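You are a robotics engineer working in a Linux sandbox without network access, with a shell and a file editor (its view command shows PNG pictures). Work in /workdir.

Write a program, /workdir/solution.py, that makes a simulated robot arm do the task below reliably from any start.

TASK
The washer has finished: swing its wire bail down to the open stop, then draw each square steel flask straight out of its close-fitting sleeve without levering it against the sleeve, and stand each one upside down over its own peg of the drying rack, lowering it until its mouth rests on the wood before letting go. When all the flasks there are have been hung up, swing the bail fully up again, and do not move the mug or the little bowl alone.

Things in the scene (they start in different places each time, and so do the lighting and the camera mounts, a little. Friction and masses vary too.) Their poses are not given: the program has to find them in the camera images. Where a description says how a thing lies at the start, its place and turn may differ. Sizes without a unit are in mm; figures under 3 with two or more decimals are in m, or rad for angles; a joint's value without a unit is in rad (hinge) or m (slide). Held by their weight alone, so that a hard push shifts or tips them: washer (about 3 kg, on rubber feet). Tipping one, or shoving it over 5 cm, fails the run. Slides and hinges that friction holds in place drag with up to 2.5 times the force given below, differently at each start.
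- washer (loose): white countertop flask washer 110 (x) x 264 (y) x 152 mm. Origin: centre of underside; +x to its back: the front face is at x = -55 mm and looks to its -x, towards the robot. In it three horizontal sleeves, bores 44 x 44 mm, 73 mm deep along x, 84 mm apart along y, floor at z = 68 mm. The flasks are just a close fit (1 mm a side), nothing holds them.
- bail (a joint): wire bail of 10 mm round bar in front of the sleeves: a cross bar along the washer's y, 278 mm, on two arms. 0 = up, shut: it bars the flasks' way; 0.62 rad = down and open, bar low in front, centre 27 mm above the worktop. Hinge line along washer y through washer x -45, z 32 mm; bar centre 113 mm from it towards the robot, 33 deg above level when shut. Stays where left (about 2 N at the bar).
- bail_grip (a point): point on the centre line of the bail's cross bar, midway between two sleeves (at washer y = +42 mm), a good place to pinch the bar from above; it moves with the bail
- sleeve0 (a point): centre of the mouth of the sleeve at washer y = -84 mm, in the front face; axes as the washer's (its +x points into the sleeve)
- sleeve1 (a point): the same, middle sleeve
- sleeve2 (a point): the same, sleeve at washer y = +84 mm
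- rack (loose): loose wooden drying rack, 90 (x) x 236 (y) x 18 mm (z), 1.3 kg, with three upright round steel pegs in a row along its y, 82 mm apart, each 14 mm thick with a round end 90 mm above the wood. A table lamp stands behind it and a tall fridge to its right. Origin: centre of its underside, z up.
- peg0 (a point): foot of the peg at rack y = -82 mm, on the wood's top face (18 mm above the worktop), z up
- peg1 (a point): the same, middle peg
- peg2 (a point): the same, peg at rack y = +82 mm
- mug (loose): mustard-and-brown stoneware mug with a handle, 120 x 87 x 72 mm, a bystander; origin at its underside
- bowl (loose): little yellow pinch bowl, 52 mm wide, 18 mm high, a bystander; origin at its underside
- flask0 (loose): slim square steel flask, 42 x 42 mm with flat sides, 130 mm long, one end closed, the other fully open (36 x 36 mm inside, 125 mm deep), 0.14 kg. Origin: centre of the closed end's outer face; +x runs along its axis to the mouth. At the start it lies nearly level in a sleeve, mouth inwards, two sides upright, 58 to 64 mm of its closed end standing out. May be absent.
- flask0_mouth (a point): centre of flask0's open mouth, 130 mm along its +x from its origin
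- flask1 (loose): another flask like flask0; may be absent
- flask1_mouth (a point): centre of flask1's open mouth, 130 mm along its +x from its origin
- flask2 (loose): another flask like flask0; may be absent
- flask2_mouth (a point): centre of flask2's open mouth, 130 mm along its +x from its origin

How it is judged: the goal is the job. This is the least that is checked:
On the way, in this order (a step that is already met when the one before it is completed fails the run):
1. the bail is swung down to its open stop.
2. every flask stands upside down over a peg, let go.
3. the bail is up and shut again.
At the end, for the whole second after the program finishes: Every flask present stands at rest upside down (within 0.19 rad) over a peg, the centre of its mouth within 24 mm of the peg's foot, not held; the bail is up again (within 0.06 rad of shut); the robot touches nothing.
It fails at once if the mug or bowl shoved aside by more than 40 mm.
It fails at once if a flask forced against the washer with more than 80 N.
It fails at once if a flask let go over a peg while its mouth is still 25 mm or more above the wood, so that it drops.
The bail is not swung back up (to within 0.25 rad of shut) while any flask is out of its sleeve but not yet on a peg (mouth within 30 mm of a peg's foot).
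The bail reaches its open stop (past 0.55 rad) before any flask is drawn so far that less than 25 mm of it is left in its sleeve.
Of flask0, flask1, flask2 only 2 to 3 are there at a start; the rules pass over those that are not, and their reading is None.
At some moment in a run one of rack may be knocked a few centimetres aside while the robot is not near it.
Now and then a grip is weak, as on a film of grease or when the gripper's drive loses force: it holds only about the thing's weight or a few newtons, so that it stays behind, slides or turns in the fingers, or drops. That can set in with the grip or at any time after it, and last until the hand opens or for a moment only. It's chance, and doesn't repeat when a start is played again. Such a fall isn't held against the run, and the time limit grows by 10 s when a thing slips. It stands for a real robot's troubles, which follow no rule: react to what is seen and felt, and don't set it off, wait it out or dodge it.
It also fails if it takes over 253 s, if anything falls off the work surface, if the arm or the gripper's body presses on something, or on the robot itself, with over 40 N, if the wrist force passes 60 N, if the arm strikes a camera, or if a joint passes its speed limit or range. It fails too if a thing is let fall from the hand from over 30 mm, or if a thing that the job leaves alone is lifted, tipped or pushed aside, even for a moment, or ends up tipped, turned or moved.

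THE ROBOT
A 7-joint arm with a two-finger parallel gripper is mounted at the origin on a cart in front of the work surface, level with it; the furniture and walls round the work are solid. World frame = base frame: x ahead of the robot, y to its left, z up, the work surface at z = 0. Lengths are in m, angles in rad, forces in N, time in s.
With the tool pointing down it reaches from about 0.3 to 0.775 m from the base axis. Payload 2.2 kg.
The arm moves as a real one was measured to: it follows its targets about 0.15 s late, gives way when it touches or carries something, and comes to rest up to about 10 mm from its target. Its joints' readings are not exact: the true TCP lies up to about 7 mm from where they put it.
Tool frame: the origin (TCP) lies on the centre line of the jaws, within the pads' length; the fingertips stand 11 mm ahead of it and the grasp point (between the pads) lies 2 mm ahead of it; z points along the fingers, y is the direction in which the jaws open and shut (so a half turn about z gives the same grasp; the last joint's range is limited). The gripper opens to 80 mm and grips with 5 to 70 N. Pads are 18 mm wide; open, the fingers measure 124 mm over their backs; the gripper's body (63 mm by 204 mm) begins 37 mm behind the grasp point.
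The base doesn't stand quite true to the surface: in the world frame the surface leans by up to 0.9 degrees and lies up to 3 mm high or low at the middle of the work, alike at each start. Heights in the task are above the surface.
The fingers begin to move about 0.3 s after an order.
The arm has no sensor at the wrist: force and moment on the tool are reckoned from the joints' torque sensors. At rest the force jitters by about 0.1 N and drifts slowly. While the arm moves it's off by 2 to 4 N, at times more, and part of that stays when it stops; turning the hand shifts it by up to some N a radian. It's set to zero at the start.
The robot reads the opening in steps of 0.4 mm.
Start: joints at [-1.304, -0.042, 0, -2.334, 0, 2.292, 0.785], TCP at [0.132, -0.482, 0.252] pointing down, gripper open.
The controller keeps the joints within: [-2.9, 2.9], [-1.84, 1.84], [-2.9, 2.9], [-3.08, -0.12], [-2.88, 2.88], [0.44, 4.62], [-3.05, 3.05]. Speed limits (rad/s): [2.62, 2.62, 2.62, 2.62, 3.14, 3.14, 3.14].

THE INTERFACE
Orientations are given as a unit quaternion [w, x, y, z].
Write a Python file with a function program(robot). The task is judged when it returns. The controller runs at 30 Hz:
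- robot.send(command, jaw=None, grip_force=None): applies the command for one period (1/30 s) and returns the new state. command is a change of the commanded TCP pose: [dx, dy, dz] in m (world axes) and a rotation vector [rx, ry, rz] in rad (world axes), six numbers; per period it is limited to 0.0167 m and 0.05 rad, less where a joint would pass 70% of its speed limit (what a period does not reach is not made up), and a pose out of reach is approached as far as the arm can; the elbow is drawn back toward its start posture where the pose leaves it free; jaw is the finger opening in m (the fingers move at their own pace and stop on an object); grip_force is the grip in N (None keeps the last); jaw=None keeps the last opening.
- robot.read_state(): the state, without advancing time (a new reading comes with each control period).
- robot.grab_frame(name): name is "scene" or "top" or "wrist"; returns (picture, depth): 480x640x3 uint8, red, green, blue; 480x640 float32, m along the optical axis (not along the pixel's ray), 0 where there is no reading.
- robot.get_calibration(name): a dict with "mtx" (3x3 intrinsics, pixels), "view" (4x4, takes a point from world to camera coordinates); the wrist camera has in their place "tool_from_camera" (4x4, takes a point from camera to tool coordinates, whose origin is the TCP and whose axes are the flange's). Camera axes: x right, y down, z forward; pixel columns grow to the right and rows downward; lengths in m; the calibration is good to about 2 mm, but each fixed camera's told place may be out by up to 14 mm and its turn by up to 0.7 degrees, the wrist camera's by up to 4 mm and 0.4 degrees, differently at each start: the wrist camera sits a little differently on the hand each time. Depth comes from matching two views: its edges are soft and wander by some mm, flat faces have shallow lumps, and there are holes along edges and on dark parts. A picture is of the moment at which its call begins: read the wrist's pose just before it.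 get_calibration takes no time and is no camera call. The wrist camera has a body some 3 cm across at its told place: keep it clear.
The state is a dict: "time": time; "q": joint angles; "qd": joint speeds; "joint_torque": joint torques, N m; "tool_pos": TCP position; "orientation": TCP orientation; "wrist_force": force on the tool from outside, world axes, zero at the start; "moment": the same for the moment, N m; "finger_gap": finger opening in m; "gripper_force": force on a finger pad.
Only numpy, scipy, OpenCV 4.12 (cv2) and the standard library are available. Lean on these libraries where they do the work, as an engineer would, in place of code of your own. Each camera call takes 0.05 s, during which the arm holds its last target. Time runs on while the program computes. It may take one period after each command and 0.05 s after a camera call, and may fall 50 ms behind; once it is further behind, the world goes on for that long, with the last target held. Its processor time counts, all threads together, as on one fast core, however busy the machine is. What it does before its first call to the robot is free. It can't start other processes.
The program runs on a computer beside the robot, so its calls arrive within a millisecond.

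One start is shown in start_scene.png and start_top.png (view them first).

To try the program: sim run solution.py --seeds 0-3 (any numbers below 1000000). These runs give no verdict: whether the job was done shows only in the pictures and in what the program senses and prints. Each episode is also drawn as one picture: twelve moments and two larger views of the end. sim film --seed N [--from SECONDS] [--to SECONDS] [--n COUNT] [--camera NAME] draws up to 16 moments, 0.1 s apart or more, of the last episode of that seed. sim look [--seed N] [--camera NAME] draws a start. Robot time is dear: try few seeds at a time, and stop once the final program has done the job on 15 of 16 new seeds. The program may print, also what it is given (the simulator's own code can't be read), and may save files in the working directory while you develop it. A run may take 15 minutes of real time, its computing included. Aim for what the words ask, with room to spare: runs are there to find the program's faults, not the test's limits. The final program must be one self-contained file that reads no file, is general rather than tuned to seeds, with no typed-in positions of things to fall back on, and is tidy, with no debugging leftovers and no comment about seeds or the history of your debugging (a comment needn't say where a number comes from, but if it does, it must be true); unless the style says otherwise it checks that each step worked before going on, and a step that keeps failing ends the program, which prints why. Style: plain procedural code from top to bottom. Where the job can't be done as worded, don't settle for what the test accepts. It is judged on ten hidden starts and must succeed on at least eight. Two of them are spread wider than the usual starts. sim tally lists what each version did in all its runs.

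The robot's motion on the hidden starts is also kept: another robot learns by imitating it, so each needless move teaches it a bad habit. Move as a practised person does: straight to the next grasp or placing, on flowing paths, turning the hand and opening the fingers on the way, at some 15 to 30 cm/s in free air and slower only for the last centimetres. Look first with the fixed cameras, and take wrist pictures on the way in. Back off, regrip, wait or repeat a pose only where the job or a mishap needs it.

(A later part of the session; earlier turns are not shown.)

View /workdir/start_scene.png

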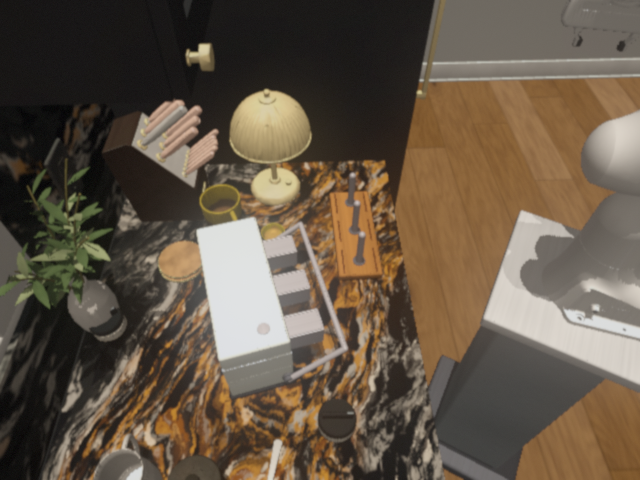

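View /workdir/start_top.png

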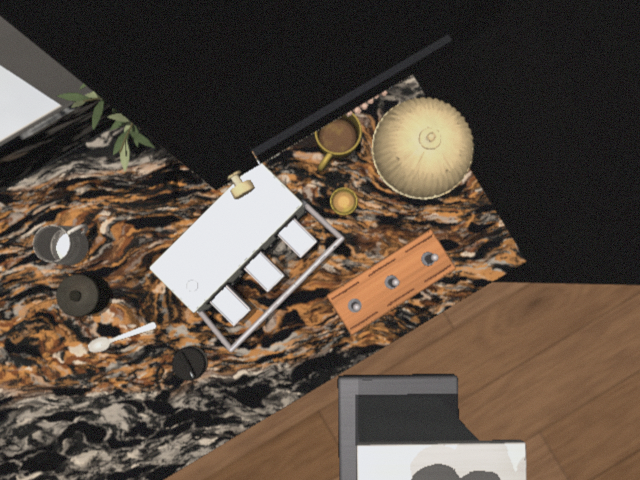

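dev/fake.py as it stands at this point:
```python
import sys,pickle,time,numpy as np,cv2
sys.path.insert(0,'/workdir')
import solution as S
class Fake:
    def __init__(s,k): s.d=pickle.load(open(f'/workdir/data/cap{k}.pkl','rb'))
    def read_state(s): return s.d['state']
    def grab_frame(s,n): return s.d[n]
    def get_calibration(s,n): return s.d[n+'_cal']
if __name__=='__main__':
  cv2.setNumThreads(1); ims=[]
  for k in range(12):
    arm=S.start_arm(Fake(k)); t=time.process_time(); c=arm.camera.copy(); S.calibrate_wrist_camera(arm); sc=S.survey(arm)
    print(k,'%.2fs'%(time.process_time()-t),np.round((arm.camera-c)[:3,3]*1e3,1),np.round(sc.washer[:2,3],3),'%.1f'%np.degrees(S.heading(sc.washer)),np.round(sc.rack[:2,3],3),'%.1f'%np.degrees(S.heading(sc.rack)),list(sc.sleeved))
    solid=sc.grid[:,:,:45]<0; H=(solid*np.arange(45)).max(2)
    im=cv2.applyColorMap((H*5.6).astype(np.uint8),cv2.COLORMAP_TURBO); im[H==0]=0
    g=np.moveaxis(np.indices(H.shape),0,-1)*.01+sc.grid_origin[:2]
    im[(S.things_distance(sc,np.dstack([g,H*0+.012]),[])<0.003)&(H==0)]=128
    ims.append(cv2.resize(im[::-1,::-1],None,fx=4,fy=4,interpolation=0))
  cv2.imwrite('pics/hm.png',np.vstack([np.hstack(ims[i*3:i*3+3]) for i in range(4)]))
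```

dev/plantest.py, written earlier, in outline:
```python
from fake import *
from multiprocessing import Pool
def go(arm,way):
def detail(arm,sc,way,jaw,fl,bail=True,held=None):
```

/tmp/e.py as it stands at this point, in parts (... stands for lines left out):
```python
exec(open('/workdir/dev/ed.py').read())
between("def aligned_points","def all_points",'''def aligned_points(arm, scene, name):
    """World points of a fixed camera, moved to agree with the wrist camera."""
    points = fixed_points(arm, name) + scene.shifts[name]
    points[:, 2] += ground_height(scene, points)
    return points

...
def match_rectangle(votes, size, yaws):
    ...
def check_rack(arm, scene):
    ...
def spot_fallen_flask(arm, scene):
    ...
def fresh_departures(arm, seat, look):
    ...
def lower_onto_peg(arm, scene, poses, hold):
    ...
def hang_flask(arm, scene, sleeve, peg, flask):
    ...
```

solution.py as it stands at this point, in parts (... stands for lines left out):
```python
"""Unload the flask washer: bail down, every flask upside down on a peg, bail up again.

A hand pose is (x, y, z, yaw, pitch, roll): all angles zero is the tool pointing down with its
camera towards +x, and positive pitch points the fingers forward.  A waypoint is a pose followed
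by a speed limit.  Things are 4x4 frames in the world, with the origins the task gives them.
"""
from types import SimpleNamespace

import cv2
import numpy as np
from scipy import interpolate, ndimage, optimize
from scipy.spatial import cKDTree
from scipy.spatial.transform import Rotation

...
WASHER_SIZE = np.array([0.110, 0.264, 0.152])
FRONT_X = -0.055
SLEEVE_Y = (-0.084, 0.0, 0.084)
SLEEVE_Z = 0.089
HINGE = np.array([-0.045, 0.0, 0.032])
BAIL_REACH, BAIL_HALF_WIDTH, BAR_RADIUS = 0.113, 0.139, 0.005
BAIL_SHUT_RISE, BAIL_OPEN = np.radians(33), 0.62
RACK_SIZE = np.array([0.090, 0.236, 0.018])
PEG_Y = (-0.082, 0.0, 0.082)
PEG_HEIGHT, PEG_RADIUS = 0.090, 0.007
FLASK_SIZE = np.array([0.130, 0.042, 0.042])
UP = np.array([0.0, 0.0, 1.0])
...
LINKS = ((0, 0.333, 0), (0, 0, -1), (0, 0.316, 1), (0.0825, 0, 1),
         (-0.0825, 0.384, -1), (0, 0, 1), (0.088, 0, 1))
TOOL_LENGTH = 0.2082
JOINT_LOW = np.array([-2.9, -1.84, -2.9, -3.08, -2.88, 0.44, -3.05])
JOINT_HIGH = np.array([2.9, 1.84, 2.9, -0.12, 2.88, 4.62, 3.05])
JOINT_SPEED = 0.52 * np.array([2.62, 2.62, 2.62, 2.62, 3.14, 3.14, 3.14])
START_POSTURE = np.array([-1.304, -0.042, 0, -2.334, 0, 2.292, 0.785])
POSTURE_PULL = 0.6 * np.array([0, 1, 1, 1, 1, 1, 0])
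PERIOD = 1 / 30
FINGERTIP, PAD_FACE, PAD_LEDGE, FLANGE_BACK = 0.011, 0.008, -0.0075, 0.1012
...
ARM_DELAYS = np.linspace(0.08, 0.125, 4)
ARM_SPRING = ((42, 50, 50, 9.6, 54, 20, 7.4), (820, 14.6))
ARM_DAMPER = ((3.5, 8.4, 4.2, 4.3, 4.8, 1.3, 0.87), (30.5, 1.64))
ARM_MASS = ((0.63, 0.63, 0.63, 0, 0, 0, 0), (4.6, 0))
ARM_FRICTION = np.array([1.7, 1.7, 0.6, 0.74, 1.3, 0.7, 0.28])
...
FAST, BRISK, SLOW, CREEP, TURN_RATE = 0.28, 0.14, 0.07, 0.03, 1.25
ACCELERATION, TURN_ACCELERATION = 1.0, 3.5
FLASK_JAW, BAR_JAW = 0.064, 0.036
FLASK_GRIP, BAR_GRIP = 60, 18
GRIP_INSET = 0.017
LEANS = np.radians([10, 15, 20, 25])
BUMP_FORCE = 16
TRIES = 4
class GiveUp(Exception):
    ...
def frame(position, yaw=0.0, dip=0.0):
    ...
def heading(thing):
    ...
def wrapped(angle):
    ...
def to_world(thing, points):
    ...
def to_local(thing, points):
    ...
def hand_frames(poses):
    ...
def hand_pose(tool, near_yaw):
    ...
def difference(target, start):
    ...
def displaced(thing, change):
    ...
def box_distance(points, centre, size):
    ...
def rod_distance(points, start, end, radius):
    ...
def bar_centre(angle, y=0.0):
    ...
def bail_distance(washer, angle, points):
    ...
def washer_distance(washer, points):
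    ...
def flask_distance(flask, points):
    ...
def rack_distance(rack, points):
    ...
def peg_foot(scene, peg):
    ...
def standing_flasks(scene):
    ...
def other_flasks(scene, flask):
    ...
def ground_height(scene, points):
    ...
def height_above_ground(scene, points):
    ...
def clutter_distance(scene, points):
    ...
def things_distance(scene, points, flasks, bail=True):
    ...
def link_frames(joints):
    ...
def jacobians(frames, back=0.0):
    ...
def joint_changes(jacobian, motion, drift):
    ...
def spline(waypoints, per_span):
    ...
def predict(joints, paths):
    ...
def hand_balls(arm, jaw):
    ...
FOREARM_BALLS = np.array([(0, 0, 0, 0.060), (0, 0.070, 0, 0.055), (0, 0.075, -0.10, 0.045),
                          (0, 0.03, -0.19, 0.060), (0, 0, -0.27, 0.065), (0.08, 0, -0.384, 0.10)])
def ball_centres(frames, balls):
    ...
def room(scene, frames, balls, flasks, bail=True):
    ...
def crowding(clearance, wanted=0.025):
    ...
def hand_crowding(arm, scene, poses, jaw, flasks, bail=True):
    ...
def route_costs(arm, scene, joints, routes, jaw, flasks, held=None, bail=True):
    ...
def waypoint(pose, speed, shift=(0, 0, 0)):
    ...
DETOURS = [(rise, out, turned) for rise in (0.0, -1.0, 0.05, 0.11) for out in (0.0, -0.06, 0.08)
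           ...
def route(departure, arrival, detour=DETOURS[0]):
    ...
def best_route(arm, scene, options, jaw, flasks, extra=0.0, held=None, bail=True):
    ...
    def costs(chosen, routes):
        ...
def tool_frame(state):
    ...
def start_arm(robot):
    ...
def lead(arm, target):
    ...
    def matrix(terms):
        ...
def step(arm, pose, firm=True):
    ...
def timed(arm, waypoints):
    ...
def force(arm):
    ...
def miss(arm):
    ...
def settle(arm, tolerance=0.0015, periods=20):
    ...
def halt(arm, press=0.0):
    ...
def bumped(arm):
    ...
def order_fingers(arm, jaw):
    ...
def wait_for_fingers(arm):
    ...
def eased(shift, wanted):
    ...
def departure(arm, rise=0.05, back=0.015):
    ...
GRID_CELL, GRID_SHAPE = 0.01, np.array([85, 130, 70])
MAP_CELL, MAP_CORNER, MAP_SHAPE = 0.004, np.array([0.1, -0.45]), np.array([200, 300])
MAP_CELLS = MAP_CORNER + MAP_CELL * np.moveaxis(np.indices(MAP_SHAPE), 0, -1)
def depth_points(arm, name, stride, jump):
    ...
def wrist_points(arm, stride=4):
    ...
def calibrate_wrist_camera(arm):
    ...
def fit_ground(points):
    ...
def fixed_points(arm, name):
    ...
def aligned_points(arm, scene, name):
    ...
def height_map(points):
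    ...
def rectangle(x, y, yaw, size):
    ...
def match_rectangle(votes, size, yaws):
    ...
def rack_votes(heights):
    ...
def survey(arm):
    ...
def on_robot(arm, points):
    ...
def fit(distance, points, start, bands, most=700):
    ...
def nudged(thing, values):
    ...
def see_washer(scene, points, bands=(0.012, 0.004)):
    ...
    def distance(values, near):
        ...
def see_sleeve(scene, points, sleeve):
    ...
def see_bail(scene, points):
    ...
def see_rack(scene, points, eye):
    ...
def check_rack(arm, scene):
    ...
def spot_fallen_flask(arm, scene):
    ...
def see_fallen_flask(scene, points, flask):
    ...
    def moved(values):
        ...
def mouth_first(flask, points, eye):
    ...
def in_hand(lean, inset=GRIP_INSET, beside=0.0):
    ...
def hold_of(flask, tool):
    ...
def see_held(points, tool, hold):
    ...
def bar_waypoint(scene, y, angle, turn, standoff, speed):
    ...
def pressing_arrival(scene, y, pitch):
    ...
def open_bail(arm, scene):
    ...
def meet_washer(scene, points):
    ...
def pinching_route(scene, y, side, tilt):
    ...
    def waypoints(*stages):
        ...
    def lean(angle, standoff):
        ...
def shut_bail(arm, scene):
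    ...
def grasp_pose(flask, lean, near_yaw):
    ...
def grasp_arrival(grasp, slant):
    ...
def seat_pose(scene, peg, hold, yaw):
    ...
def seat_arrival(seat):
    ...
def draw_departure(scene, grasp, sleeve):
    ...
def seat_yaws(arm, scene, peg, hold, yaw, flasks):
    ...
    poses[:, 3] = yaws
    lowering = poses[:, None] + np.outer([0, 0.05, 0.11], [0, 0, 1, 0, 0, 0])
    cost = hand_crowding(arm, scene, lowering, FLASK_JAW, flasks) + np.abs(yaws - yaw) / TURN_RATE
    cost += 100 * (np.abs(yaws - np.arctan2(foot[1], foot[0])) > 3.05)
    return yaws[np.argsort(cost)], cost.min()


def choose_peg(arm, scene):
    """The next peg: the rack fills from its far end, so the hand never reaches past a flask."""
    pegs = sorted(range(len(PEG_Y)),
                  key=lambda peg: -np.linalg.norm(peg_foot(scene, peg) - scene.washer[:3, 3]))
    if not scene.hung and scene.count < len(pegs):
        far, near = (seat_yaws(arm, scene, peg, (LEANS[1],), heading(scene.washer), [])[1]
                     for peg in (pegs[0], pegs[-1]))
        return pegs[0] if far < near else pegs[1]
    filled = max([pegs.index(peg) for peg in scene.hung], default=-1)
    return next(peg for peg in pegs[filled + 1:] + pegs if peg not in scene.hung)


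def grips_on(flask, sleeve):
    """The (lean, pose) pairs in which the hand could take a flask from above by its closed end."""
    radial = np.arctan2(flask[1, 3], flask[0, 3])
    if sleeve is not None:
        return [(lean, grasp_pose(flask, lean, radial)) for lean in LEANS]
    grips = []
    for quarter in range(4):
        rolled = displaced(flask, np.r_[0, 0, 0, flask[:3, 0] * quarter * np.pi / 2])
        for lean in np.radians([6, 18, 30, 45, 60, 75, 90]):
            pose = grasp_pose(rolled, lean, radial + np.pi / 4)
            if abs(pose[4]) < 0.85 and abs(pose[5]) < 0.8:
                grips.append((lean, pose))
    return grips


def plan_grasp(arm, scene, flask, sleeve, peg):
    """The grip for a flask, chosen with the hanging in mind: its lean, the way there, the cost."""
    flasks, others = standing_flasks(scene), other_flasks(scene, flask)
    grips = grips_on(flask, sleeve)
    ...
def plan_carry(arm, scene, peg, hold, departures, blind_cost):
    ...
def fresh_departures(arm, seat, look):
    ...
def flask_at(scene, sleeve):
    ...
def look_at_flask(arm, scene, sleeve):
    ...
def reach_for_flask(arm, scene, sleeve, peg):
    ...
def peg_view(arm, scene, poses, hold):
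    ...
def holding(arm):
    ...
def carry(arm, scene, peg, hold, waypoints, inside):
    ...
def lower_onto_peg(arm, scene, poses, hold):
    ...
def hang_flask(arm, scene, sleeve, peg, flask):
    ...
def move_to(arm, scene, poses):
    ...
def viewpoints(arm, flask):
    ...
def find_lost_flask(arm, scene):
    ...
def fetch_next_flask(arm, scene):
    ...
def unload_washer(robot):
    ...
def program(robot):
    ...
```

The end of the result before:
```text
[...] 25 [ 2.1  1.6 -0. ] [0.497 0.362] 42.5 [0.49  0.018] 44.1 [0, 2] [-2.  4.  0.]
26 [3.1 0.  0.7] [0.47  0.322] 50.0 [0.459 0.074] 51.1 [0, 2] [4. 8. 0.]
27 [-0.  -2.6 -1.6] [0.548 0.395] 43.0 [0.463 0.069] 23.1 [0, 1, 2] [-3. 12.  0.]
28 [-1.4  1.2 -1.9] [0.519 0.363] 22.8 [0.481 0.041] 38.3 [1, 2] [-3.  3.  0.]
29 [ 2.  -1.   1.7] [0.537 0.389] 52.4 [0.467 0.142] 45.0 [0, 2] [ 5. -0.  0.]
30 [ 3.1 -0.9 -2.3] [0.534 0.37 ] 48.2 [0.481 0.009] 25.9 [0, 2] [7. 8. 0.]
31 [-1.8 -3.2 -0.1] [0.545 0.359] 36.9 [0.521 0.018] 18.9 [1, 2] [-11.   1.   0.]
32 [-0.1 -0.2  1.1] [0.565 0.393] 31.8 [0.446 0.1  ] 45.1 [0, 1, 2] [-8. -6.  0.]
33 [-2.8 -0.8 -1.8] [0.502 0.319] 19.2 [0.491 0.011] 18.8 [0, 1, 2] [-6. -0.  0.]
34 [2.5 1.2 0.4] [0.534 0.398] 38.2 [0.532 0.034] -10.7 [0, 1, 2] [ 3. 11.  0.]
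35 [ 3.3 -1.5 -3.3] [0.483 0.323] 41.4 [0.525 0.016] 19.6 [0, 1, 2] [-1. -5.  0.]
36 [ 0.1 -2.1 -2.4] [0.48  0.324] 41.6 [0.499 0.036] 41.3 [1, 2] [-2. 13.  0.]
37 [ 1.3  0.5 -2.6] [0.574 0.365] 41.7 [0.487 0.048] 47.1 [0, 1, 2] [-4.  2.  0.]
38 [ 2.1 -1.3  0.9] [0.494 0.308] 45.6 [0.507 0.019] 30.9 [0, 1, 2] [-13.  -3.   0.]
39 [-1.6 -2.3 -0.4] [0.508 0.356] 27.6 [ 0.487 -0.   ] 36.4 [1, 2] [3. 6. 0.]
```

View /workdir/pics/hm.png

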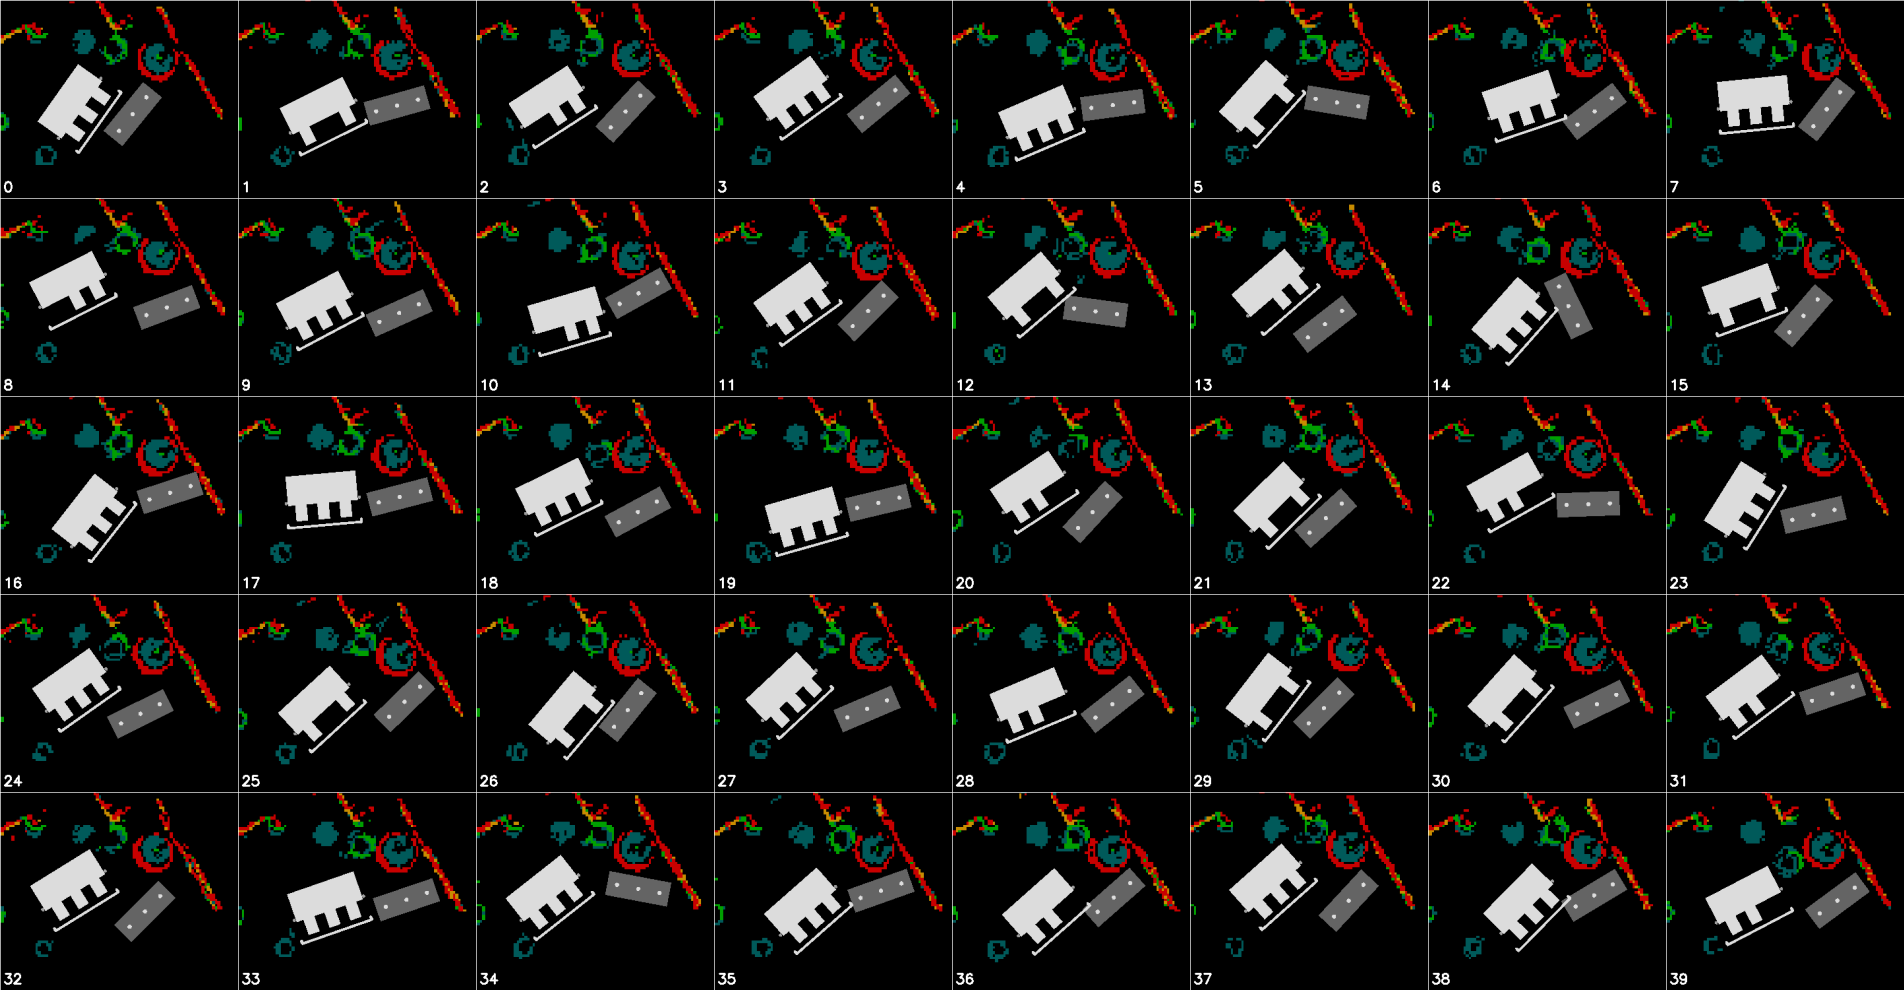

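```bash
cd /workdir && cat > dev/mkscenes.py <<'E'
from fake import *
from multiprocessing import Pool
def one(k):
    cv2.setNumThreads(1)
    arm=S.start_arm(Fake(k)); S.calibrate_wrist_camera(arm); sc=S.survey(arm); sc.grid=sc.grid.astype(np.float16); sc.count=len(sc.sleeved); arm.robot=None
    return arm,sc
with Pool(4) as p: pickle.dump(p.map(one,range(40)),open('data/scenes.pkl','wb'))
E
OMP_NUM_THREADS=1 python3 dev/mkscenes.py
cat > dev/pt.py <<'E'
from fake import *
import copy
from multiprocessing import Pool
from plantest import go,detail
SC=pickle.load(open('/workdir/data/scenes.pkl','rb'))
def layout(k):
    arm,sc=copy.deepcopy(SC[k%40]); sc.grid=sc.grid.astype(float)
    if k>=40:
        r=np.random.default_rng(k); wide=k>=200
        for _ in range(2000):
            if wide:
                W=S.frame([r.uniform(.44,.61),r.uniform(.28,.43),0],np.radians(r.uniform(-8,68)))
                R=S.frame([r.uniform(.41,.55),r.uniform(-.02,.16),0],np.radians(r.uniform(-70,75)))
            else:
                W=sc.washer; a=r.uniform(0,6.28); R=S.frame(sc.rack[:3,3]+r.uniform(.025,.045)*np.array([np.cos(a),np.sin(a),0]),S.heading(sc.rack))
            g=np.moveaxis(np.indices((7,15)),0,-1).reshape(-1,2)/[6,14]-.5
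            P=S.to_world(R,np.c_[g*S.RACK_SIZE[:2],np.full(len(g),.02)]); Q=S.to_world(W,np.c_[g*[.17,.28]-[.03,0],np.full(len(g),.03)])
            if min(S.box_distance(S.to_local(W,P),[-.05,0,0],[.21,.29,1]).min(),S.clutter_distance(sc,P).min(),S.clutter_distance(sc,P+[0,0,.1]).min(),S.clutter_distance(sc,P+[0,0,.17]).min()+.01,S.clutter_distance(sc,Q).min())>(.004 if wide else 0): break
        else: W,R=sc.washer,sc.rack
        sc.washer,sc.rack=W,R
        if wide: sc.sleeved={s:S.frame([S.FRONT_X-.061,y,S.SLEEVE_Z]) for s,y in enumerate(S.SLEEVE_Y) if s!=r.integers(0,7)}; sc.sleeved=sc.sleeved if len(sc.sleeved)>1 else {s:S.frame([S.FRONT_X-.061,y,S.SLEEVE_Z]) for s,y in enumerate(S.SLEEVE_Y)}; sc.count=len(sc.sleeved)
    for s in sc.sleeved: sc.sleeved[s]=S.frame([-.116,S.SLEEVE_Y[s],.0865],dip=-.05)
    return arm,sc
def run(k):
    cv2.setNumThreads(1); arm,sc=layout(k); out=['%d W %s %.0f R %s %.0f'%(k,sc.washer[:2,3],np.degrees(S.heading(sc.washer)),sc.rack[:2,3],np.degrees(S.heading(sc.rack)))]; costs=[]; T=0
    places = [(y, pitch) for y in (-0.042, 0.0, 0.042, 0.084, 0.115) for pitch in (0.1, 0.2)]
    c,way,cost=S.best_route(arm,sc,[([S.waypoint(arm.pose,S.FAST)],S.pressing_arrival(sc,*p)) for p in places],.064,S.standing_flasks(sc),bail=False)
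    out.append(f'   bail {places[c]} cost {cost:.1f} {go(arm,way)}'); sc.bail=.62; costs.append(cost)
    while sc.sleeved:
        t=time.process_time(); peg=S.choose_peg(arm,sc); t0=time.process_time()-t; sl=min(sc.sleeved); fl=sc.washer@sc.sleeved[sl]
        lean,way,cost=S.plan_grasp(arm,sc,fl,sl,peg); t1=time.process_time()-t
        d1=detail(arm,sc,way,.064,S.standing_flasks(sc)); r1=go(arm,way)
        leave=S.draw_departure(sc,arm.pose,sl); del sc.sleeved[sl]; hold=np.array([lean,S.GRIP_INSET,0]); t=time.process_time()
        way,c2=S.plan_carry(arm,sc,peg,hold,[leave],2); t2=time.process_time()-t
        d2=detail(arm,sc,way,.042,S.standing_flasks(sc),held=S.in_hand(lean)); r2=go(arm,way); costs+=[cost,c2]; T+=float(r1.split()[0][1:])+float(r2.split()[0][1:])
        out.append(f'   sl{sl} lean {np.degrees(lean):.0f} cost {cost:.1f} {d1} {r1} | peg {peg} yaw {np.degrees(way[-1,3]):.0f} cost {c2:.1f} {d2} {r2} [{t0:.2f} {t1:.2f} {t2:.2f}]')
        sc.hung[peg]=np.linalg.inv(sc.rack)@S.hand_frames(arm.pose)@S.in_hand(lean)
    places = [(y, side, tilt) for y in (-0.042, 0.0, 0.042, 0.08, 0.112) for side in (1, -1) for tilt in (0.2, 0.3)]
    c,way,cost=S.best_route(arm,sc,[(S.departure(arm), sum(S.pinching_route(sc, *p)[:2], [])) for p in places],S.BAR_JAW,S.standing_flasks(sc),bail=False)
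    out.append(f'   shut {places[c]} cost {cost:.1f} {detail(arm,sc,way,S.BAR_JAW,S.standing_flasks(sc),False)} {go(arm,way)}'); costs.append(cost)
    return k,max(costs),sum(costs)/len(costs),T/sc.count,'\n'.join(out)
if __name__=='__main__':
    if len(sys.argv)>3: exec(sys.argv[3])
    with Pool(4) as p: r=p.map(run,eval(sys.argv[1]),1)
    for k,m,_,_,t in r:
        if m>float(sys.argv[2]): print(t)
    ok=[x for x in r if x[1]<100]
    print('infeasible',[x[0] for x in r if x[1]>=100],'of',len(r),'mean cost %.2f'%np.mean([x[2] for x in ok]),'T/flask %.2f'%np.mean([x[3] for x in ok]))
E
export OMP_NUM_THREADS=1; time python3 dev/pt.py "range(40)" 18
```

```text
14 W [0.46 0.36] 49 R [0.49 0.12] -64
   bail (-0.042, 0.2) cost 8.8 T4.8 dx0.10 miss0.020 slack0.20@4
   sl0 lean 15 cost 8.2 [7, 12, 16, 56, 127, 183] T1.4 dx0.08 miss0.002 slack0.36@4 | peg 0 yaw 113 cost 5.8 [25, 12, 28, 31, 128, 183, 18] T4.3 dx0.08 miss0.004 slack0.37@4 [0.00 0.45 0.41]
   sl1 lean 25 cost 21.9 [7, 12, 26, 54, 128, 176] T3.5 dx0.05 miss0.019 slack0.34@4 | peg 1 yaw 97 cost 16.6 [24, 7, 12, -1, 123, 147, 20] T5.0 dx0.03 miss0.030 slack0.24@4 [0.00 0.44 0.40]
   sl2 lean 10 cost 57.3 [8, 13, 3, 24, 133, 202] T2.5 dx0.11 miss0.003 slack0.41@4 | peg 2 yaw 169 cost 139.0 [13, -33, 15, 5, 43, 143, 14] T5.1 dx0.07 miss0.015 slack0.24@4 [0.00 0.43 0.41]
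   shut (0.08, 1, 0.2) cost 9.7 [4, -11, 18, 21, 43, 145] T3.8 dx0.09 miss0.006 slack0.28@4
19 W [0.47 0.31] 16 R [0.49 0.03] 13
   bail (-0.042, 0.1) cost 10.7 T4.9 dx0.07 miss0.017 slack0.17@4
   sl0 lean 10 cost 15.8 [7, 13, 13, 49, 120, 139] T1.5 dx0.07 miss0.003 slack0.28@4 | peg 0 yaw 136 cost 11.6 [25, 6, 19, 24, 151, 97, 15] T5.0 dx0.04 miss0.006 slack0.16@4 [0.00 0.47 0.42]
   sl1 lean 10 cost 15.1 [7, 13, 13, 49, 151, 164] T3.4 dx0.09 miss0.009 slack0.41@4 | peg 1 yaw 168 cost 9.0 [24, 9, 20, 60, 160, 114, 15] T5.5 dx0.07 miss0.013 slack0.17@5 [0.00 0.47 0.43]
   sl2 lean 25 cost 18.2 [8, 12, 26, 57, 163, 132] T4.4 dx0.08 miss0.026 slack0.18@5 | peg 2 yaw 176 cost 12.8 [18, -1, 47, 56, 180, 125, 20] T5.9 dx0.07 miss0.015 slack0.16@7 [0.00 0.47 0.43]
   shut (0.08, 1, 0.3) cost 6.4 [6, 13, 56, 55, 124, 133] T4.0 dx0.08 miss0.004 slack0.22@5
infeasible [14] of 40 mean cost 8.48 T/flask 7.18

real	0m53.592s
user	2m37.007s
sys	0m1.564s
```

```bash
cd /workdir && export OMP_NUM_THREADS=1; time python3 dev/pt.py "range(40,120)" 100;  time python3 dev/pt.py "range(200,260)" 100
```

```text
53 W [0.58 0.36] 41 R [0.46 0.14] 38
   bail (-0.042, 0.2) cost 9.5 T5.0 dx0.15 miss0.020 slack0.22@4
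   sl0 lean 20 cost 8.7 [7, 12, 20, 35, 73, 265] T1.4 dx0.11 miss0.001 slack0.62@4 | peg 1 yaw 161 cost 6.5 [25, 14, 27, 48, 89, 141, 19] T4.9 dx0.12 miss0.009 slack0.39@4 [0.01 0.41 0.37]
   sl1 lean 25 cost 55.2 [9, 12, 25, 44, 92, 135] T3.4 dx0.08 miss0.008 slack0.37@4 | peg 2 yaw 89 cost 124.6 [25, -23, 44, 24, 92, 212, 20] T4.2 dx0.09 miss0.007 slack0.48@4 [0.00 0.39 0.38]
   shut (0.112, 1, 0.3) cost 5.4 [6, 13, 64, 45, 61, 233] T3.5 dx0.12 miss0.006 slack0.56@4
54 W [0.46 0.36] 49 R [0.48 0.09] -64
   bail (-0.042, 0.2) cost 8.8 T4.8 dx0.10 miss0.020 slack0.20@4
   sl0 lean 15 cost 8.3 [7, 12, 16, 56, 127, 183] T1.4 dx0.08 miss0.002 slack0.36@4 | peg 0 yaw 105 cost 6.0 [25, 14, 28, 30, 128, 183, 18] T4.3 dx0.08 miss0.004 slack0.37@4 [0.00 0.45 0.40]
   sl1 lean 15 cost 15.0 [7, 12, 16, 51, 128, 205] T2.7 dx0.07 miss0.005 slack0.43@4 | peg 1 yaw 121 cost 10.8 [10, 4, 25, 13, 117, 152, 18] T4.4 dx0.05 miss0.005 slack0.27@4 [0.00 0.42 0.41]
   sl2 lean 15 cost 55.5 [8, 12, 16, 27, 117, 186] T2.8 dx0.07 miss0.005 slack0.37@4 | peg 2 yaw 169 cost 133.4 [10, -26, 17, 12, 185, 127, 14] T5.0 dx0.03 miss0.009 slack0.20@4 [0.00 0.43 0.42]
   shut (0.08, 1, 0.3) cost 6.8 [5, -2, 23, 32, 139, 138] T3.8 dx0.09 miss0.005 slack0.27@4
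93 W [0.58 0.36] 41 R [0.46 0.13] 38
   bail (-0.042, 0.2) cost 9.1 T5.0 dx0.15 miss0.020 slack0.22@4
   sl0 lean 25 cost 8.1 [7, 12, 25, 43, 70, 256] T1.5 dx0.09 miss0.001 slack0.60@4 | peg 1 yaw 89 cost 5.6 [25, 14, 26, 31, 77, 236, 20] T4.2 dx0.11 miss0.005 slack0.55@4 [0.01 0.55 0.42]
   sl1 lean 25 cost 54.4 [9, 12, 25, 45, 91, 276] T2.7 dx0.08 miss0.007 slack0.66@4 | peg 2 yaw 89 cost 122.8 [25, -21, 44, 25, 91, 212, 20] T4.2 dx0.09 miss0.007 slack0.47@4 [0.00 0.47 0.48]
   shut (0.112, 1, 0.3) cost 5.5 [6, 13, 64, 50, 58, 233] T3.5 dx0.12 miss0.006 slack0.56@4
infeasible [53, 54, 93] of 80 mean cost 8.36 T/flask 7.09
206 W [0.58 0.41] 40 R [0.53 0.12] 68
   bail (-0.042, 0.2) cost 9.7 T5.2 dx0.14 miss0.025 slack0.20@4
   sl0 lean 25 cost 53.4 [7, 12, 23, 57, 80, 276] T1.4 dx0.11 miss0.000 slack0.67@4 | peg 0 yaw 176 cost 241.3 [-14, 11, 7, 35, 80, 256, -18] T5.3 dx0.12 miss0.015 slack0.14@5 [0.00 0.46 0.41]
   sl1 lean 20 cost 118.5 [-3, 12, 18, 44, 108, 259] T3.7 dx0.13 miss0.024 slack0.14@5 | peg 1 yaw 128 cost 6.3 [25, 15, 24, 31, 87, 252, 19] T4.5 dx0.13 miss0.004 slack0.60@4 [0.00 0.44 0.41]
   sl2 lean 25 cost 9.4 [8, 12, 23, 57, 129, 258] T3.0 dx0.10 miss0.006 slack0.63@4 | peg 2 yaw 80 cost 5.7 [19, 19, 45, 36, 78, 236, 20] T4.1 dx0.11 miss0.003 slack0.56@4 [0.00 0.48 0.47]
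   shut (0.042, 1, 0.3) cost 5.6 [6, 13, 63, 55, 82, 274] T3.6 dx0.15 miss0.005 slack0.70@4
211 W [0.6  0.36] 0 R [0.5 0.1] -47
   bail (-0.042, 0.2) cost 9.3 T5.3 dx0.10 miss0.023 slack0.21@4
   sl0 lean 25 cost 8.1 [6, 12, 28, 57, 114, 220] T1.6 dx0.08 miss0.001 slack0.54@7 | peg 0 yaw 80 cost 6.4 [25, 18, 37, 44, 98, 204, 20] T4.6 dx0.08 miss0.010 slack0.43@7 [0.00 0.45 0.40]
   sl1 lean 25 cost 14.1 [7, 12, 28, 44, 102, 297] T3.1 dx0.14 miss0.013 slack0.79@4 | peg 1 yaw 128 cost 7.5 [16, 11, 47, 47, 113, 218, 20] T5.0 dx0.13 miss0.007 slack0.66@4 [0.00 0.43 0.41]
   sl2 lean 20 cost 55.8 [8, 12, 23, 44, 100, 219] T3.5 dx0.17 miss0.011 slack0.66@4 | peg 2 yaw 160 cost 122.2 [9, -18, 38, 47, 92, 235, 17] T5.4 dx0.17 miss0.012 slack0.70@4 [0.00 0.44 0.40]
   shut (-0.042, 1, 0.3) cost 6.0 [6, 3, 58, 55, 138, 230] T3.9 dx0.14 miss0.004 slack0.68@4
216 W [0.6  0.39] 19 R [0.49 0.1 ] 71
   bail (-0.042, 0.2) cost 9.2 T5.2 dx0.11 miss0.022 slack0.23@4
   sl1 lean 20 cost 8.0 [7, 12, 19, 58, 93, 258] T1.4 dx0.11 miss0.001 slack0.69@4 | peg 2 yaw 107 cost 6.1 [25, 28, 35, 47, 110, 243, 20] T4.5 dx0.11 miss0.005 slack0.65@4 [0.01 0.45 0.39]
   sl2 lean 25 cost 55.3 [9, 12, 24, 57, 132, 252] T3.1 dx0.13 miss0.011 slack0.75@4 | peg 0 yaw 147 cost 121.9 [0, 24, 7, 6, 91, 237, -6] T5.0 dx0.14 miss0.009 slack0.72@4 [0.00 0.42 0.39]
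   shut (-0.042, 1, 0.3) cost 6.4 [6, 13, 15, 30, 39, 232] T3.5 dx0.14 miss0.002 slack0.70@4
225 W [0.54 0.34] 68 R [0.44 0.1 ] 61
   bail (0.042, 0.2) cost 9.2 T4.9 dx0.16 miss0.019 slack0.26@4
   sl0 lean 10 cost 55.8 [7, 9, 13, 17, 70, 243] T1.7 dx0.15 miss0.001 slack0.55@4 | peg 0 yaw 116 cost 247.8 [20, -35, 19, -19, 72, 252, 17] T4.3 dx0.19 miss0.004 slack0.78@4 [0.00 0.46 0.43]
   sl1 lean 20 cost 9.5 [7, 12, 21, 22, 72, 256] T2.8 dx0.13 miss0.009 slack0.67@4 | peg 2 yaw 100 cost 6.0 [25, 15, 34, 27, 140, 252, 19] T4.1 dx0.12 miss0.006 slack0.61@4 [0.00 0.46 0.41]
   sl2 lean 15 cost 13.9 [8, 12, 17, 48, 185, 223] T2.6 dx0.10 miss0.009 slack0.48@4 | peg 1 yaw -116 cost 10.5 [12, 2, 28, 24, 60, 195, 19] T5.8 dx0.09 miss0.014 slack0.39@4 [0.00 0.46 0.42]
   shut (-0.042, -1, 0.2) cost 224.8 [5, -10, 15, -11, 16, 198] T4.1 dx0.15 miss0.005 slack0.40@4
226 W [0.6  0.34] 44 R [0.48 0.01] -50
   bail (-0.042, 0.2) cost 9.4 T4.9 dx0.16 miss0.019 slack0.21@4
   sl0 lean 15 cost 276.0 [7, -24, 17, -7, 91, 295] T1.5 dx0.18 miss0.000 slack0.73@4 | peg 0 yaw 76 cost 228.9 [25, -20, 27, -8, 91, 272, 20] T4.1 dx0.17 miss0.003 slack0.73@4 [0.00 0.44 0.41]
   sl1 lean 20 cost 9.6 [7, 12, 21, 43, 116, 271] T2.6 dx0.10 miss0.007 slack0.64@4 | peg 1 yaw 108 cost 5.9 [21, 20, 36, 65, 142, 227, 20] T4.3 dx0.11 miss0.005 slack0.58@4 [0.00 0.45 0.40]
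   sl2 lean 15 cost 11.0 [8, 12, 17, 56, 160, 231] T2.7 dx0.13 miss0.005 slack0.60@4 | peg 2 yaw 124 cost 7.4 [5, 16, 27, 71, 137, 232, 20] T4.5 dx0.13 miss0.004 slack0.53@4 [0.00 0.43 0.40]
   shut (0.08, 1, 0.3) cost 5.7 [5, 13, 62, 55, 137, 243] T3.5 dx0.12 miss0.005 slack0.59@4
236 W [0.58 0.33] 62 R [0.51 0.05] 17
   bail (0.042, 0.1) cost 9.6 T4.9 dx0.17 miss0.023 slack0.20@4
   sl0 lean 10 cost 283.0 [7, -24, 15, -14, 78, 276] T1.7 dx0.19 miss0.000 slack0.66@4 | peg 0 yaw 142 cost 260.7 [-1, -35, 22, -37, 78, 185, 21] T4.7 dx0.19 miss0.008 slack0.53@4 [0.00 0.48 0.44]
   sl1 lean 20 cost 10.5 [7, 12, 23, 48, 131, 181] T3.0 dx0.14 miss0.010 slack0.52@4 | peg 1 yaw 142 cost 7.6 [20, 12, 32, 37, 144, 180, 21] T4.5 dx0.13 miss0.005 slack0.53@4 [0.00 0.47 0.43]
   sl2 lean 15 cost 9.5 [8, 12, 19, 56, 190, 177] T2.9 dx0.12 miss0.007 slack0.52@4 | peg 2 yaw 126 cost 5.9 [25, 16, 28, 27, 143, 221, 17] T4.3 dx0.11 miss0.005 slack0.48@4 [0.00 0.47 0.43]
   shut (0.112, 1, 0.3) cost 5.6 [5, 13, 65, 37, 124, 200] T3.7 dx0.10 miss0.010 slack0.47@4
238 W [0.61 0.39] 61 R [0.5  0.06] 36
   bail (-0.042, 0.2) cost 9.4 T5.1 dx0.17 miss0.022 slack0.25@4
   sl0 lean 20 cost 53.7 [7, 12, 21, 24, 73, 363] T1.5 dx0.17 miss0.000 slack0.98@4 | peg 0 yaw 157 cost 236.4 [25, -24, 24, -14, 86, 201, 20] T4.7 dx0.17 miss0.008 slack0.34@5 [0.00 0.47 0.44]
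   sl1 lean 25 cost 10.6 [6, 12, 25, 57, 126, 201] T3.3 dx0.13 miss0.010 slack0.34@5 | peg 1 yaw 165 cost 7.5 [25, 18, 38, 49, 133, 172, 20] T4.8 dx0.13 miss0.008 slack0.34@5 [0.00 0.48 0.45]
   sl2 lean 25 cost 9.5 [8, 12, 25, 57, 168, 164] T3.4 dx0.09 miss0.009 slack0.34@5 | peg 2 yaw 69 cost 6.6 [22, 43, 46, 39, 71, 261, 20] T4.0 dx0.09 miss0.009 slack0.62@4 [0.00 0.49 0.45]
   shut (0.08, 1, 0.3) cost 6.0 [6, 13, 65, 55, 60, 270] T4.0 dx0.14 miss0.008 slack0.70@4
255 W [0.59 0.37] 38 R [0.5  0.08] 74
   bail (-0.042, 0.2) cost 9.9 T5.1 dx0.14 miss0.021 slack0.22@4
   sl0 lean 25 cost 7.5 [6, 12, 24, 47, 80, 263] T1.4 dx0.10 miss0.001 slack0.62@4 | peg 2 yaw 62 cost 5.4 [25, 29, 46, 43, 80, 244, 20] T4.0 dx0.12 miss0.003 slack0.58@4 [0.00 0.50 0.43]
   sl1 lean 25 cost 54.9 [6, 12, 24, 57, 92, 256] T2.6 dx0.08 miss0.006 slack0.60@4 | peg 0 yaw -162 cost 119.9 [5, 9, 24, 9, 62, 226, -6] T6.0 dx0.10 miss0.016 slack0.11@5 [0.00 0.46 0.42]
   sl2 lean 25 cost 18.2 [8, 12, 24, 38, 62, 258] T4.4 dx0.08 miss0.013 slack0.11@5 | peg 1 yaw -114 cost 12.5 [15, 4, 46, 17, 32, 206, 20] T5.4 dx0.09 miss0.009 slack0.52@4 [0.00 0.50 0.49]
   shut (0.0, -1, 0.3) cost 7.8 [6, 13, 24, 9, 32, 254] T3.7 dx0.14 miss0.005 slack0.58@4
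infeasible [206, 211, 216, 225, 226, 236, 238, 255] of 60 mean cost 9.14 T/flask 7.20

real	1m44.284s
user	5m20.424s
sys	0m2.318s

real	1m16.216s
user	4m1.632s
sys	0m2.025s
```

```bash
cd /workdir && cat > /tmp/e.py <<'E'
exec(open('/workdir/dev/ed.py').read())
rep('from types import SimpleNamespace\n','from functools import cache\nfrom itertools import permutations\nfrom types import SimpleNamespace\n')
between('def choose_peg(','def grips_on(','''def choose_peg(arm, scene):
    """The next peg, from the order of filling in which hung flasks are least in the hand's way."""
    @cache
    def cost(peg, filled):
        flasks = [scene.rack @ flask for flask in scene.hung.values()]
        flasks += [frame(peg_foot(scene, other) + FLASK_SIZE[0] * UP, heading(scene.rack), np.pi / 2)
                   for other in filled]
        total = seat_yaws(arm, scene, peg, (LEANS[2],), heading(scene.washer), flasks)[1]
        sleeve = sleeves[len(filled)]
        if sleeve is not None:
            grasp = grasp_pose(flask_at(scene, sleeve), LEANS[2], 0.0)
            draw = spline(np.array(draw_departure(scene, grasp, sleeve)), 4)
            total += hand_crowding(arm, scene, draw, FLASK_SIZE[1], flasks)
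        return total

    def order_cost(order):
        distances = [np.linalg.norm(peg_foot(scene, peg) - scene.washer[:3, 3]) for peg in order]
        reaching_past = np.sum(np.diff(distances) > 0.02)
        return 1.5 * reaching_past + sum(cost(peg, frozenset(order[:k])) for k, peg in enumerate(order))

    sleeves = [None] * len(scene.fallen) + sorted(scene.sleeved)
    free = [peg for peg in range(len(PEG_Y)) if peg not in scene.hung]
    return free[0] if len(free) == 1 else min(permutations(free, len(sleeves)), key=order_cost)[0]


''')
save()
E
python3 /tmp/e.py; export OMP_NUM_THREADS=1; python3 dev/pt.py "range(40)" 17; python3 dev/pt.py "[53,54,93,206,211,216,225,255]" 0
```

```text
14 W [0.46 0.36] 49 R [0.49 0.12] -64
   bail (-0.042, 0.2) cost 8.8 T4.8 dx0.10 miss0.020 slack0.20@4
   sl0 lean 20 cost 18.5 [7, 12, 21, 58, 127, 183] T1.5 dx0.08 miss0.002 slack0.36@4 | peg 2 yaw -143 cost 16.6 [20, 0, -1, 33, 101, 175, 16] T5.9 dx0.06 miss0.013 slack0.34@5 [0.18 0.66 0.45]
   sl1 lean 15 cost 13.9 [7, 9, 11, 56, 101, 203] T4.2 dx0.08 miss0.011 slack0.34@5 | peg 1 yaw 145 cost 8.7 [24, 11, 26, 34, 145, 147, 19] T4.7 dx0.04 miss0.004 slack0.26@4 [0.05 0.56 0.46]
   sl2 lean 10 cost 10.9 [8, 13, 12, 46, 145, 171] T3.0 dx0.09 miss0.005 slack0.32@4 | peg 0 yaw 129 cost 6.5 [17, 26, 19, 74, 137, 142, 20] T4.5 dx0.07 miss0.004 slack0.24@4 [0.00 0.43 0.47]
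   shut (0.08, 1, 0.3) cost 5.8 [4, 13, 59, 55, 137, 138] T3.6 dx0.09 miss0.007 slack0.27@4
19 W [0.47 0.31] 16 R [0.49 0.03] 13
   bail (-0.042, 0.1) cost 10.7 T4.9 dx0.07 miss0.017 slack0.17@4
   sl0 lean 10 cost 15.8 [7, 13, 13, 49, 120, 139] T1.5 dx0.07 miss0.003 slack0.28@4 | peg 0 yaw 136 cost 11.6 [25, 6, 19, 24, 151, 97, 15] T5.0 dx0.04 miss0.006 slack0.16@4 [0.15 0.62 0.47]
   sl1 lean 10 cost 15.1 [7, 13, 13, 49, 151, 164] T3.4 dx0.09 miss0.009 slack0.41@4 | peg 1 yaw 168 cost 9.0 [24, 9, 20, 60, 160, 114, 15] T5.5 dx0.07 miss0.013 slack0.17@5 [0.06 0.61 0.46]
   sl2 lean 25 cost 18.2 [8, 12, 26, 57, 163, 132] T4.4 dx0.08 miss0.026 slack0.18@5 | peg 2 yaw 176 cost 12.8 [18, -1, 47, 56, 180, 125, 20] T5.9 dx0.07 miss0.015 slack0.16@7 [0.00 0.45 0.52]
   shut (0.08, 1, 0.3) cost 6.4 [6, 13, 56, 55, 124, 133] T4.0 dx0.08 miss0.004 slack0.22@5
infeasible [] of 40 mean cost 8.57 T/flask 7.19
53 W [0.58 0.36] 41 R [0.46 0.14] 38
   bail (-0.042, 0.2) cost 9.5 T5.0 dx0.15 miss0.020 slack0.22@4
   sl0 lean 20 cost 8.1 [7, 12, 20, 35, 73, 265] T1.4 dx0.11 miss0.001 slack0.62@4 | peg 0 yaw 97 cost 5.8 [25, 15, 25, 29, 85, 249, 19] T4.2 dx0.12 miss0.003 slack0.59@4 [0.12 0.64 0.48]
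   sl1 lean 20 cost 9.3 [8, 12, 20, 49, 85, 255] T2.7 dx0.09 miss0.006 slack0.59@4 | peg 2 yaw 97 cost 6.1 [25, 15, 35, 28, 116, 225, 19] T4.2 dx0.10 miss0.004 slack0.51@4 [0.03 0.51 0.46]
   shut (0.112, 1, 0.3) cost 5.4 [6, 13, 63, 43, 60, 232] T3.5 dx0.12 miss0.006 slack0.56@4
54 W [0.46 0.36] 49 R [0.48 0.09] -64
   bail (-0.042, 0.2) cost 8.8 T4.8 dx0.10 miss0.020 slack0.20@4
   sl0 lean 20 cost 11.5 [7, 12, 21, 58, 127, 183] T1.5 dx0.08 miss0.002 slack0.36@4 | peg 2 yaw 177 cost 9.8 [25, 4, 23, 45, 162, 175, 19] T5.1 dx0.06 miss0.010 slack0.20@5 [0.22 0.73 0.48]
   sl1 lean 10 cost 11.9 [7, 13, 12, 49, 172, 205] T3.5 dx0.13 miss0.011 slack0.20@5 | peg 1 yaw 137 cost 6.7 [23, 14, 19, 40, 117, 160, 18] T4.6 dx0.09 miss0.004 slack0.29@4 [0.06 0.54 0.47]
   sl2 lean 10 cost 10.7 [8, 13, 12, 48, 117, 171] T3.0 dx0.09 miss0.005 slack0.32@4 | peg 0 yaw 129 cost 6.4 [19, 29, 19, 79, 182, 117, 20] T4.5 dx0.07 miss0.004 slack0.24@4 [0.00 0.47 0.47]
   shut (0.08, 1, 0.3) cost 5.8 [4, 13, 59, 55, 140, 123] T3.6 dx0.09 miss0.007 slack0.27@4
93 W [0.58 0.36] 41 R [0.46 0.13] 38
   bail (-0.042, 0.2) cost 9.1 T5.0 dx0.15 miss0.020 slack0.22@4
   sl0 lean 25 cost 8.3 [7, 12, 25, 43, 70, 256] T1.5 dx0.09 miss0.001 slack0.60@4 | peg 0 yaw 105 cost 6.2 [25, 14, 17, 47, 77, 236, 20] T4.3 dx0.11 miss0.005 slack0.55@4 [0.12 0.70 0.48]
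   sl1 lean 20 cost 9.1 [8, 12, 20, 58, 137, 254] T2.7 dx0.09 miss0.006 slack0.59@4 | peg 2 yaw 97 cost 5.8 [25, 18, 37, 32, 116, 224, 19] T4.2 dx0.10 miss0.004 slack0.51@4 [0.03 0.56 0.48]
   shut (0.112, 1, 0.3) cost 5.4 [6, 13, 63, 48, 58, 233] T3.5 dx0.12 miss0.006 slack0.56@4
206 W [0.58 0.41] 40 R [0.53 0.12] 68
   bail (-0.042, 0.2) cost 9.7 T5.2 dx0.14 miss0.025 slack0.20@4
   sl0 lean 25 cost 53.4 [7, 12, 23, 57, 80, 276] T1.4 dx0.11 miss0.000 slack0.67@4 | peg 0 yaw 176 cost 241.3 [-14, 11, 7, 35, 80, 256, -18] T5.3 dx0.12 miss0.015 slack0.14@5 [0.22 0.81 0.50]
   sl1 lean 20 cost 118.5 [-3, 12, 18, 44, 108, 259] T3.7 dx0.13 miss0.024 slack0.14@5 | peg 1 yaw 128 cost 6.3 [25, 15, 24, 31, 87, 252, 19] T4.5 dx0.13 miss0.004 slack0.60@4 [0.07 0.60 0.48]
   sl2 lean 25 cost 9.4 [8, 12, 23, 57, 129, 258] T3.0 dx0.10 miss0.006 slack0.63@4 | peg 2 yaw 80 cost 5.7 [19, 19, 45, 36, 78, 236, 20] T4.1 dx0.11 miss0.003 slack0.56@4 [0.00 0.50 0.45]
   shut (0.042, 1, 0.3) cost 5.6 [6, 13, 63, 55, 82, 274] T3.6 dx0.15 miss0.005 slack0.70@4
211 W [0.6  0.36] 0 R [0.5 0.1] -47
   bail (-0.042, 0.2) cost 9.3 T5.3 dx0.10 miss0.023 slack0.21@4
   sl0 lean 25 cost 12.4 [6, 12, 28, 57, 114, 220] T1.6 dx0.08 miss0.001 slack0.54@7 | peg 2 yaw 176 cost 8.7 [25, 8, 47, 59, 123, 204, 20] T5.8 dx0.08 miss0.014 slack0.32@5 [0.17 0.72 0.46]
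   sl1 lean 25 cost 12.3 [7, 12, 28, 48, 112, 234] T4.3 dx0.12 miss0.018 slack0.32@5 | peg 1 yaw 160 cost 7.2 [20, 20, 47, 39, 94, 171, 18] T5.4 dx0.14 miss0.011 slack0.49@4 [0.06 0.57 0.45]
   sl2 lean 25 cost 11.3 [9, 12, 28, 30, 101, 166] T4.0 dx0.16 miss0.014 slack0.46@4 | peg 0 yaw 160 cost 7.6 [20, 43, 47, 63, 109, 104, 20] T5.5 dx0.14 miss0.011 slack0.26@4 [0.00 0.49 0.46]
   shut (-0.042, 1, 0.3) cost 6.2 [6, 13, 68, 55, 131, 101] T3.9 dx0.14 miss0.006 slack0.24@4
216 W [0.6  0.39] 19 R [0.49 0.1 ] 71
   bail (-0.042, 0.2) cost 9.2 T5.2 dx0.11 miss0.022 slack0.23@4
   sl1 lean 20 cost 8.6 [7, 12, 19, 58, 93, 258] T1.4 dx0.11 miss0.001 slack0.69@4 | peg 1 yaw 131 cost 6.7 [25, 15, 25, 39, 96, 205, 18] T4.8 dx0.11 miss0.006 slack0.62@4 [0.12 0.62 0.41]
   sl2 lean 25 cost 10.0 [9, 12, 24, 53, 109, 206] T3.3 dx0.14 miss0.010 slack0.63@4 | peg 2 yaw 83 cost 6.4 [20, 19, 44, 49, 96, 275, 20] T4.3 dx0.14 miss0.005 slack0.72@4 [0.03 0.47 0.40]
   shut (-0.042, 1, 0.3) cost 5.4 [6, 13, 63, 55, 42, 267] T3.4 dx0.14 miss0.004 slack0.69@4
225 W [0.54 0.34] 68 R [0.44 0.1 ] 61
   bail (0.042, 0.2) cost 9.2 T4.9 dx0.16 miss0.019 slack0.26@4
   sl0 lean 10 cost 55.8 [7, 9, 13, 17, 70, 243] T1.7 dx0.15 miss0.001 slack0.55@4 | peg 0 yaw 116 cost 247.8 [20, -35, 19, -19, 72, 252, 17] T4.3 dx0.19 miss0.004 slack0.78@4 [0.18 0.63 0.43]
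   sl1 lean 20 cost 9.6 [7, 12, 21, 22, 72, 256] T2.8 dx0.13 miss0.009 slack0.67@4 | peg 1 yaw 124 cost 6.1 [25, 15, 24, 39, 144, 184, 20] T4.2 dx0.12 miss0.006 slack0.55@4 [0.05 0.52 0.43]
   sl2 lean 15 cost 9.4 [8, 12, 17, 56, 184, 189] T2.7 dx0.11 miss0.008 slack0.49@4 | peg 2 yaw 108 cost 7.9 [25, 14, 28, 41, 152, 205, 18] T4.1 dx0.09 miss0.006 slack0.43@4 [0.00 0.50 0.45]
   shut (-0.042, 1, 0.2) cost 115.6 [5, -10, 46, 24, 20, 164] T3.9 dx0.15 miss0.013 slack0.46@4
255 W [0.59 0.37] 38 R [0.5  0.08] 74
   bail (-0.042, 0.2) cost 9.9 T5.1 dx0.14 miss0.021 slack0.22@4
   sl0 lean 25 cost 53.4 [6, 12, 24, 47, 80, 263] T1.4 dx0.10 miss0.001 slack0.62@4 | peg 0 yaw -162 cost 118.1 [5, 19, 27, 54, 62, 244, -9] T6.1 dx0.12 miss0.011 slack0.11@5 [0.16 0.63 0.47]
   sl1 lean 20 cost 12.5 [7, 11, 19, 56, 62, 255] T4.4 dx0.10 miss0.013 slack0.11@5 | peg 1 yaw 134 cost 6.3 [25, 15, 28, 46, 119, 189, 20] T4.6 dx0.11 miss0.004 slack0.55@4 [0.06 0.54 0.47]
   sl2 lean 25 cost 9.5 [8, 12, 24, 57, 140, 189] T3.1 dx0.09 miss0.006 slack0.57@4 | peg 2 yaw 86 cost 5.8 [20, 19, 46, 65, 116, 220, 20] T4.2 dx0.10 miss0.003 slack0.51@4 [0.00 0.44 0.41]
   shut (0.08, 1, 0.3) cost 5.7 [6, 13, 63, 55, 98, 258] T3.5 dx0.14 miss0.005 slack0.65@4
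infeasible [206, 225, 255] of 8 mean cost 8.15 T/flask 7.15
```

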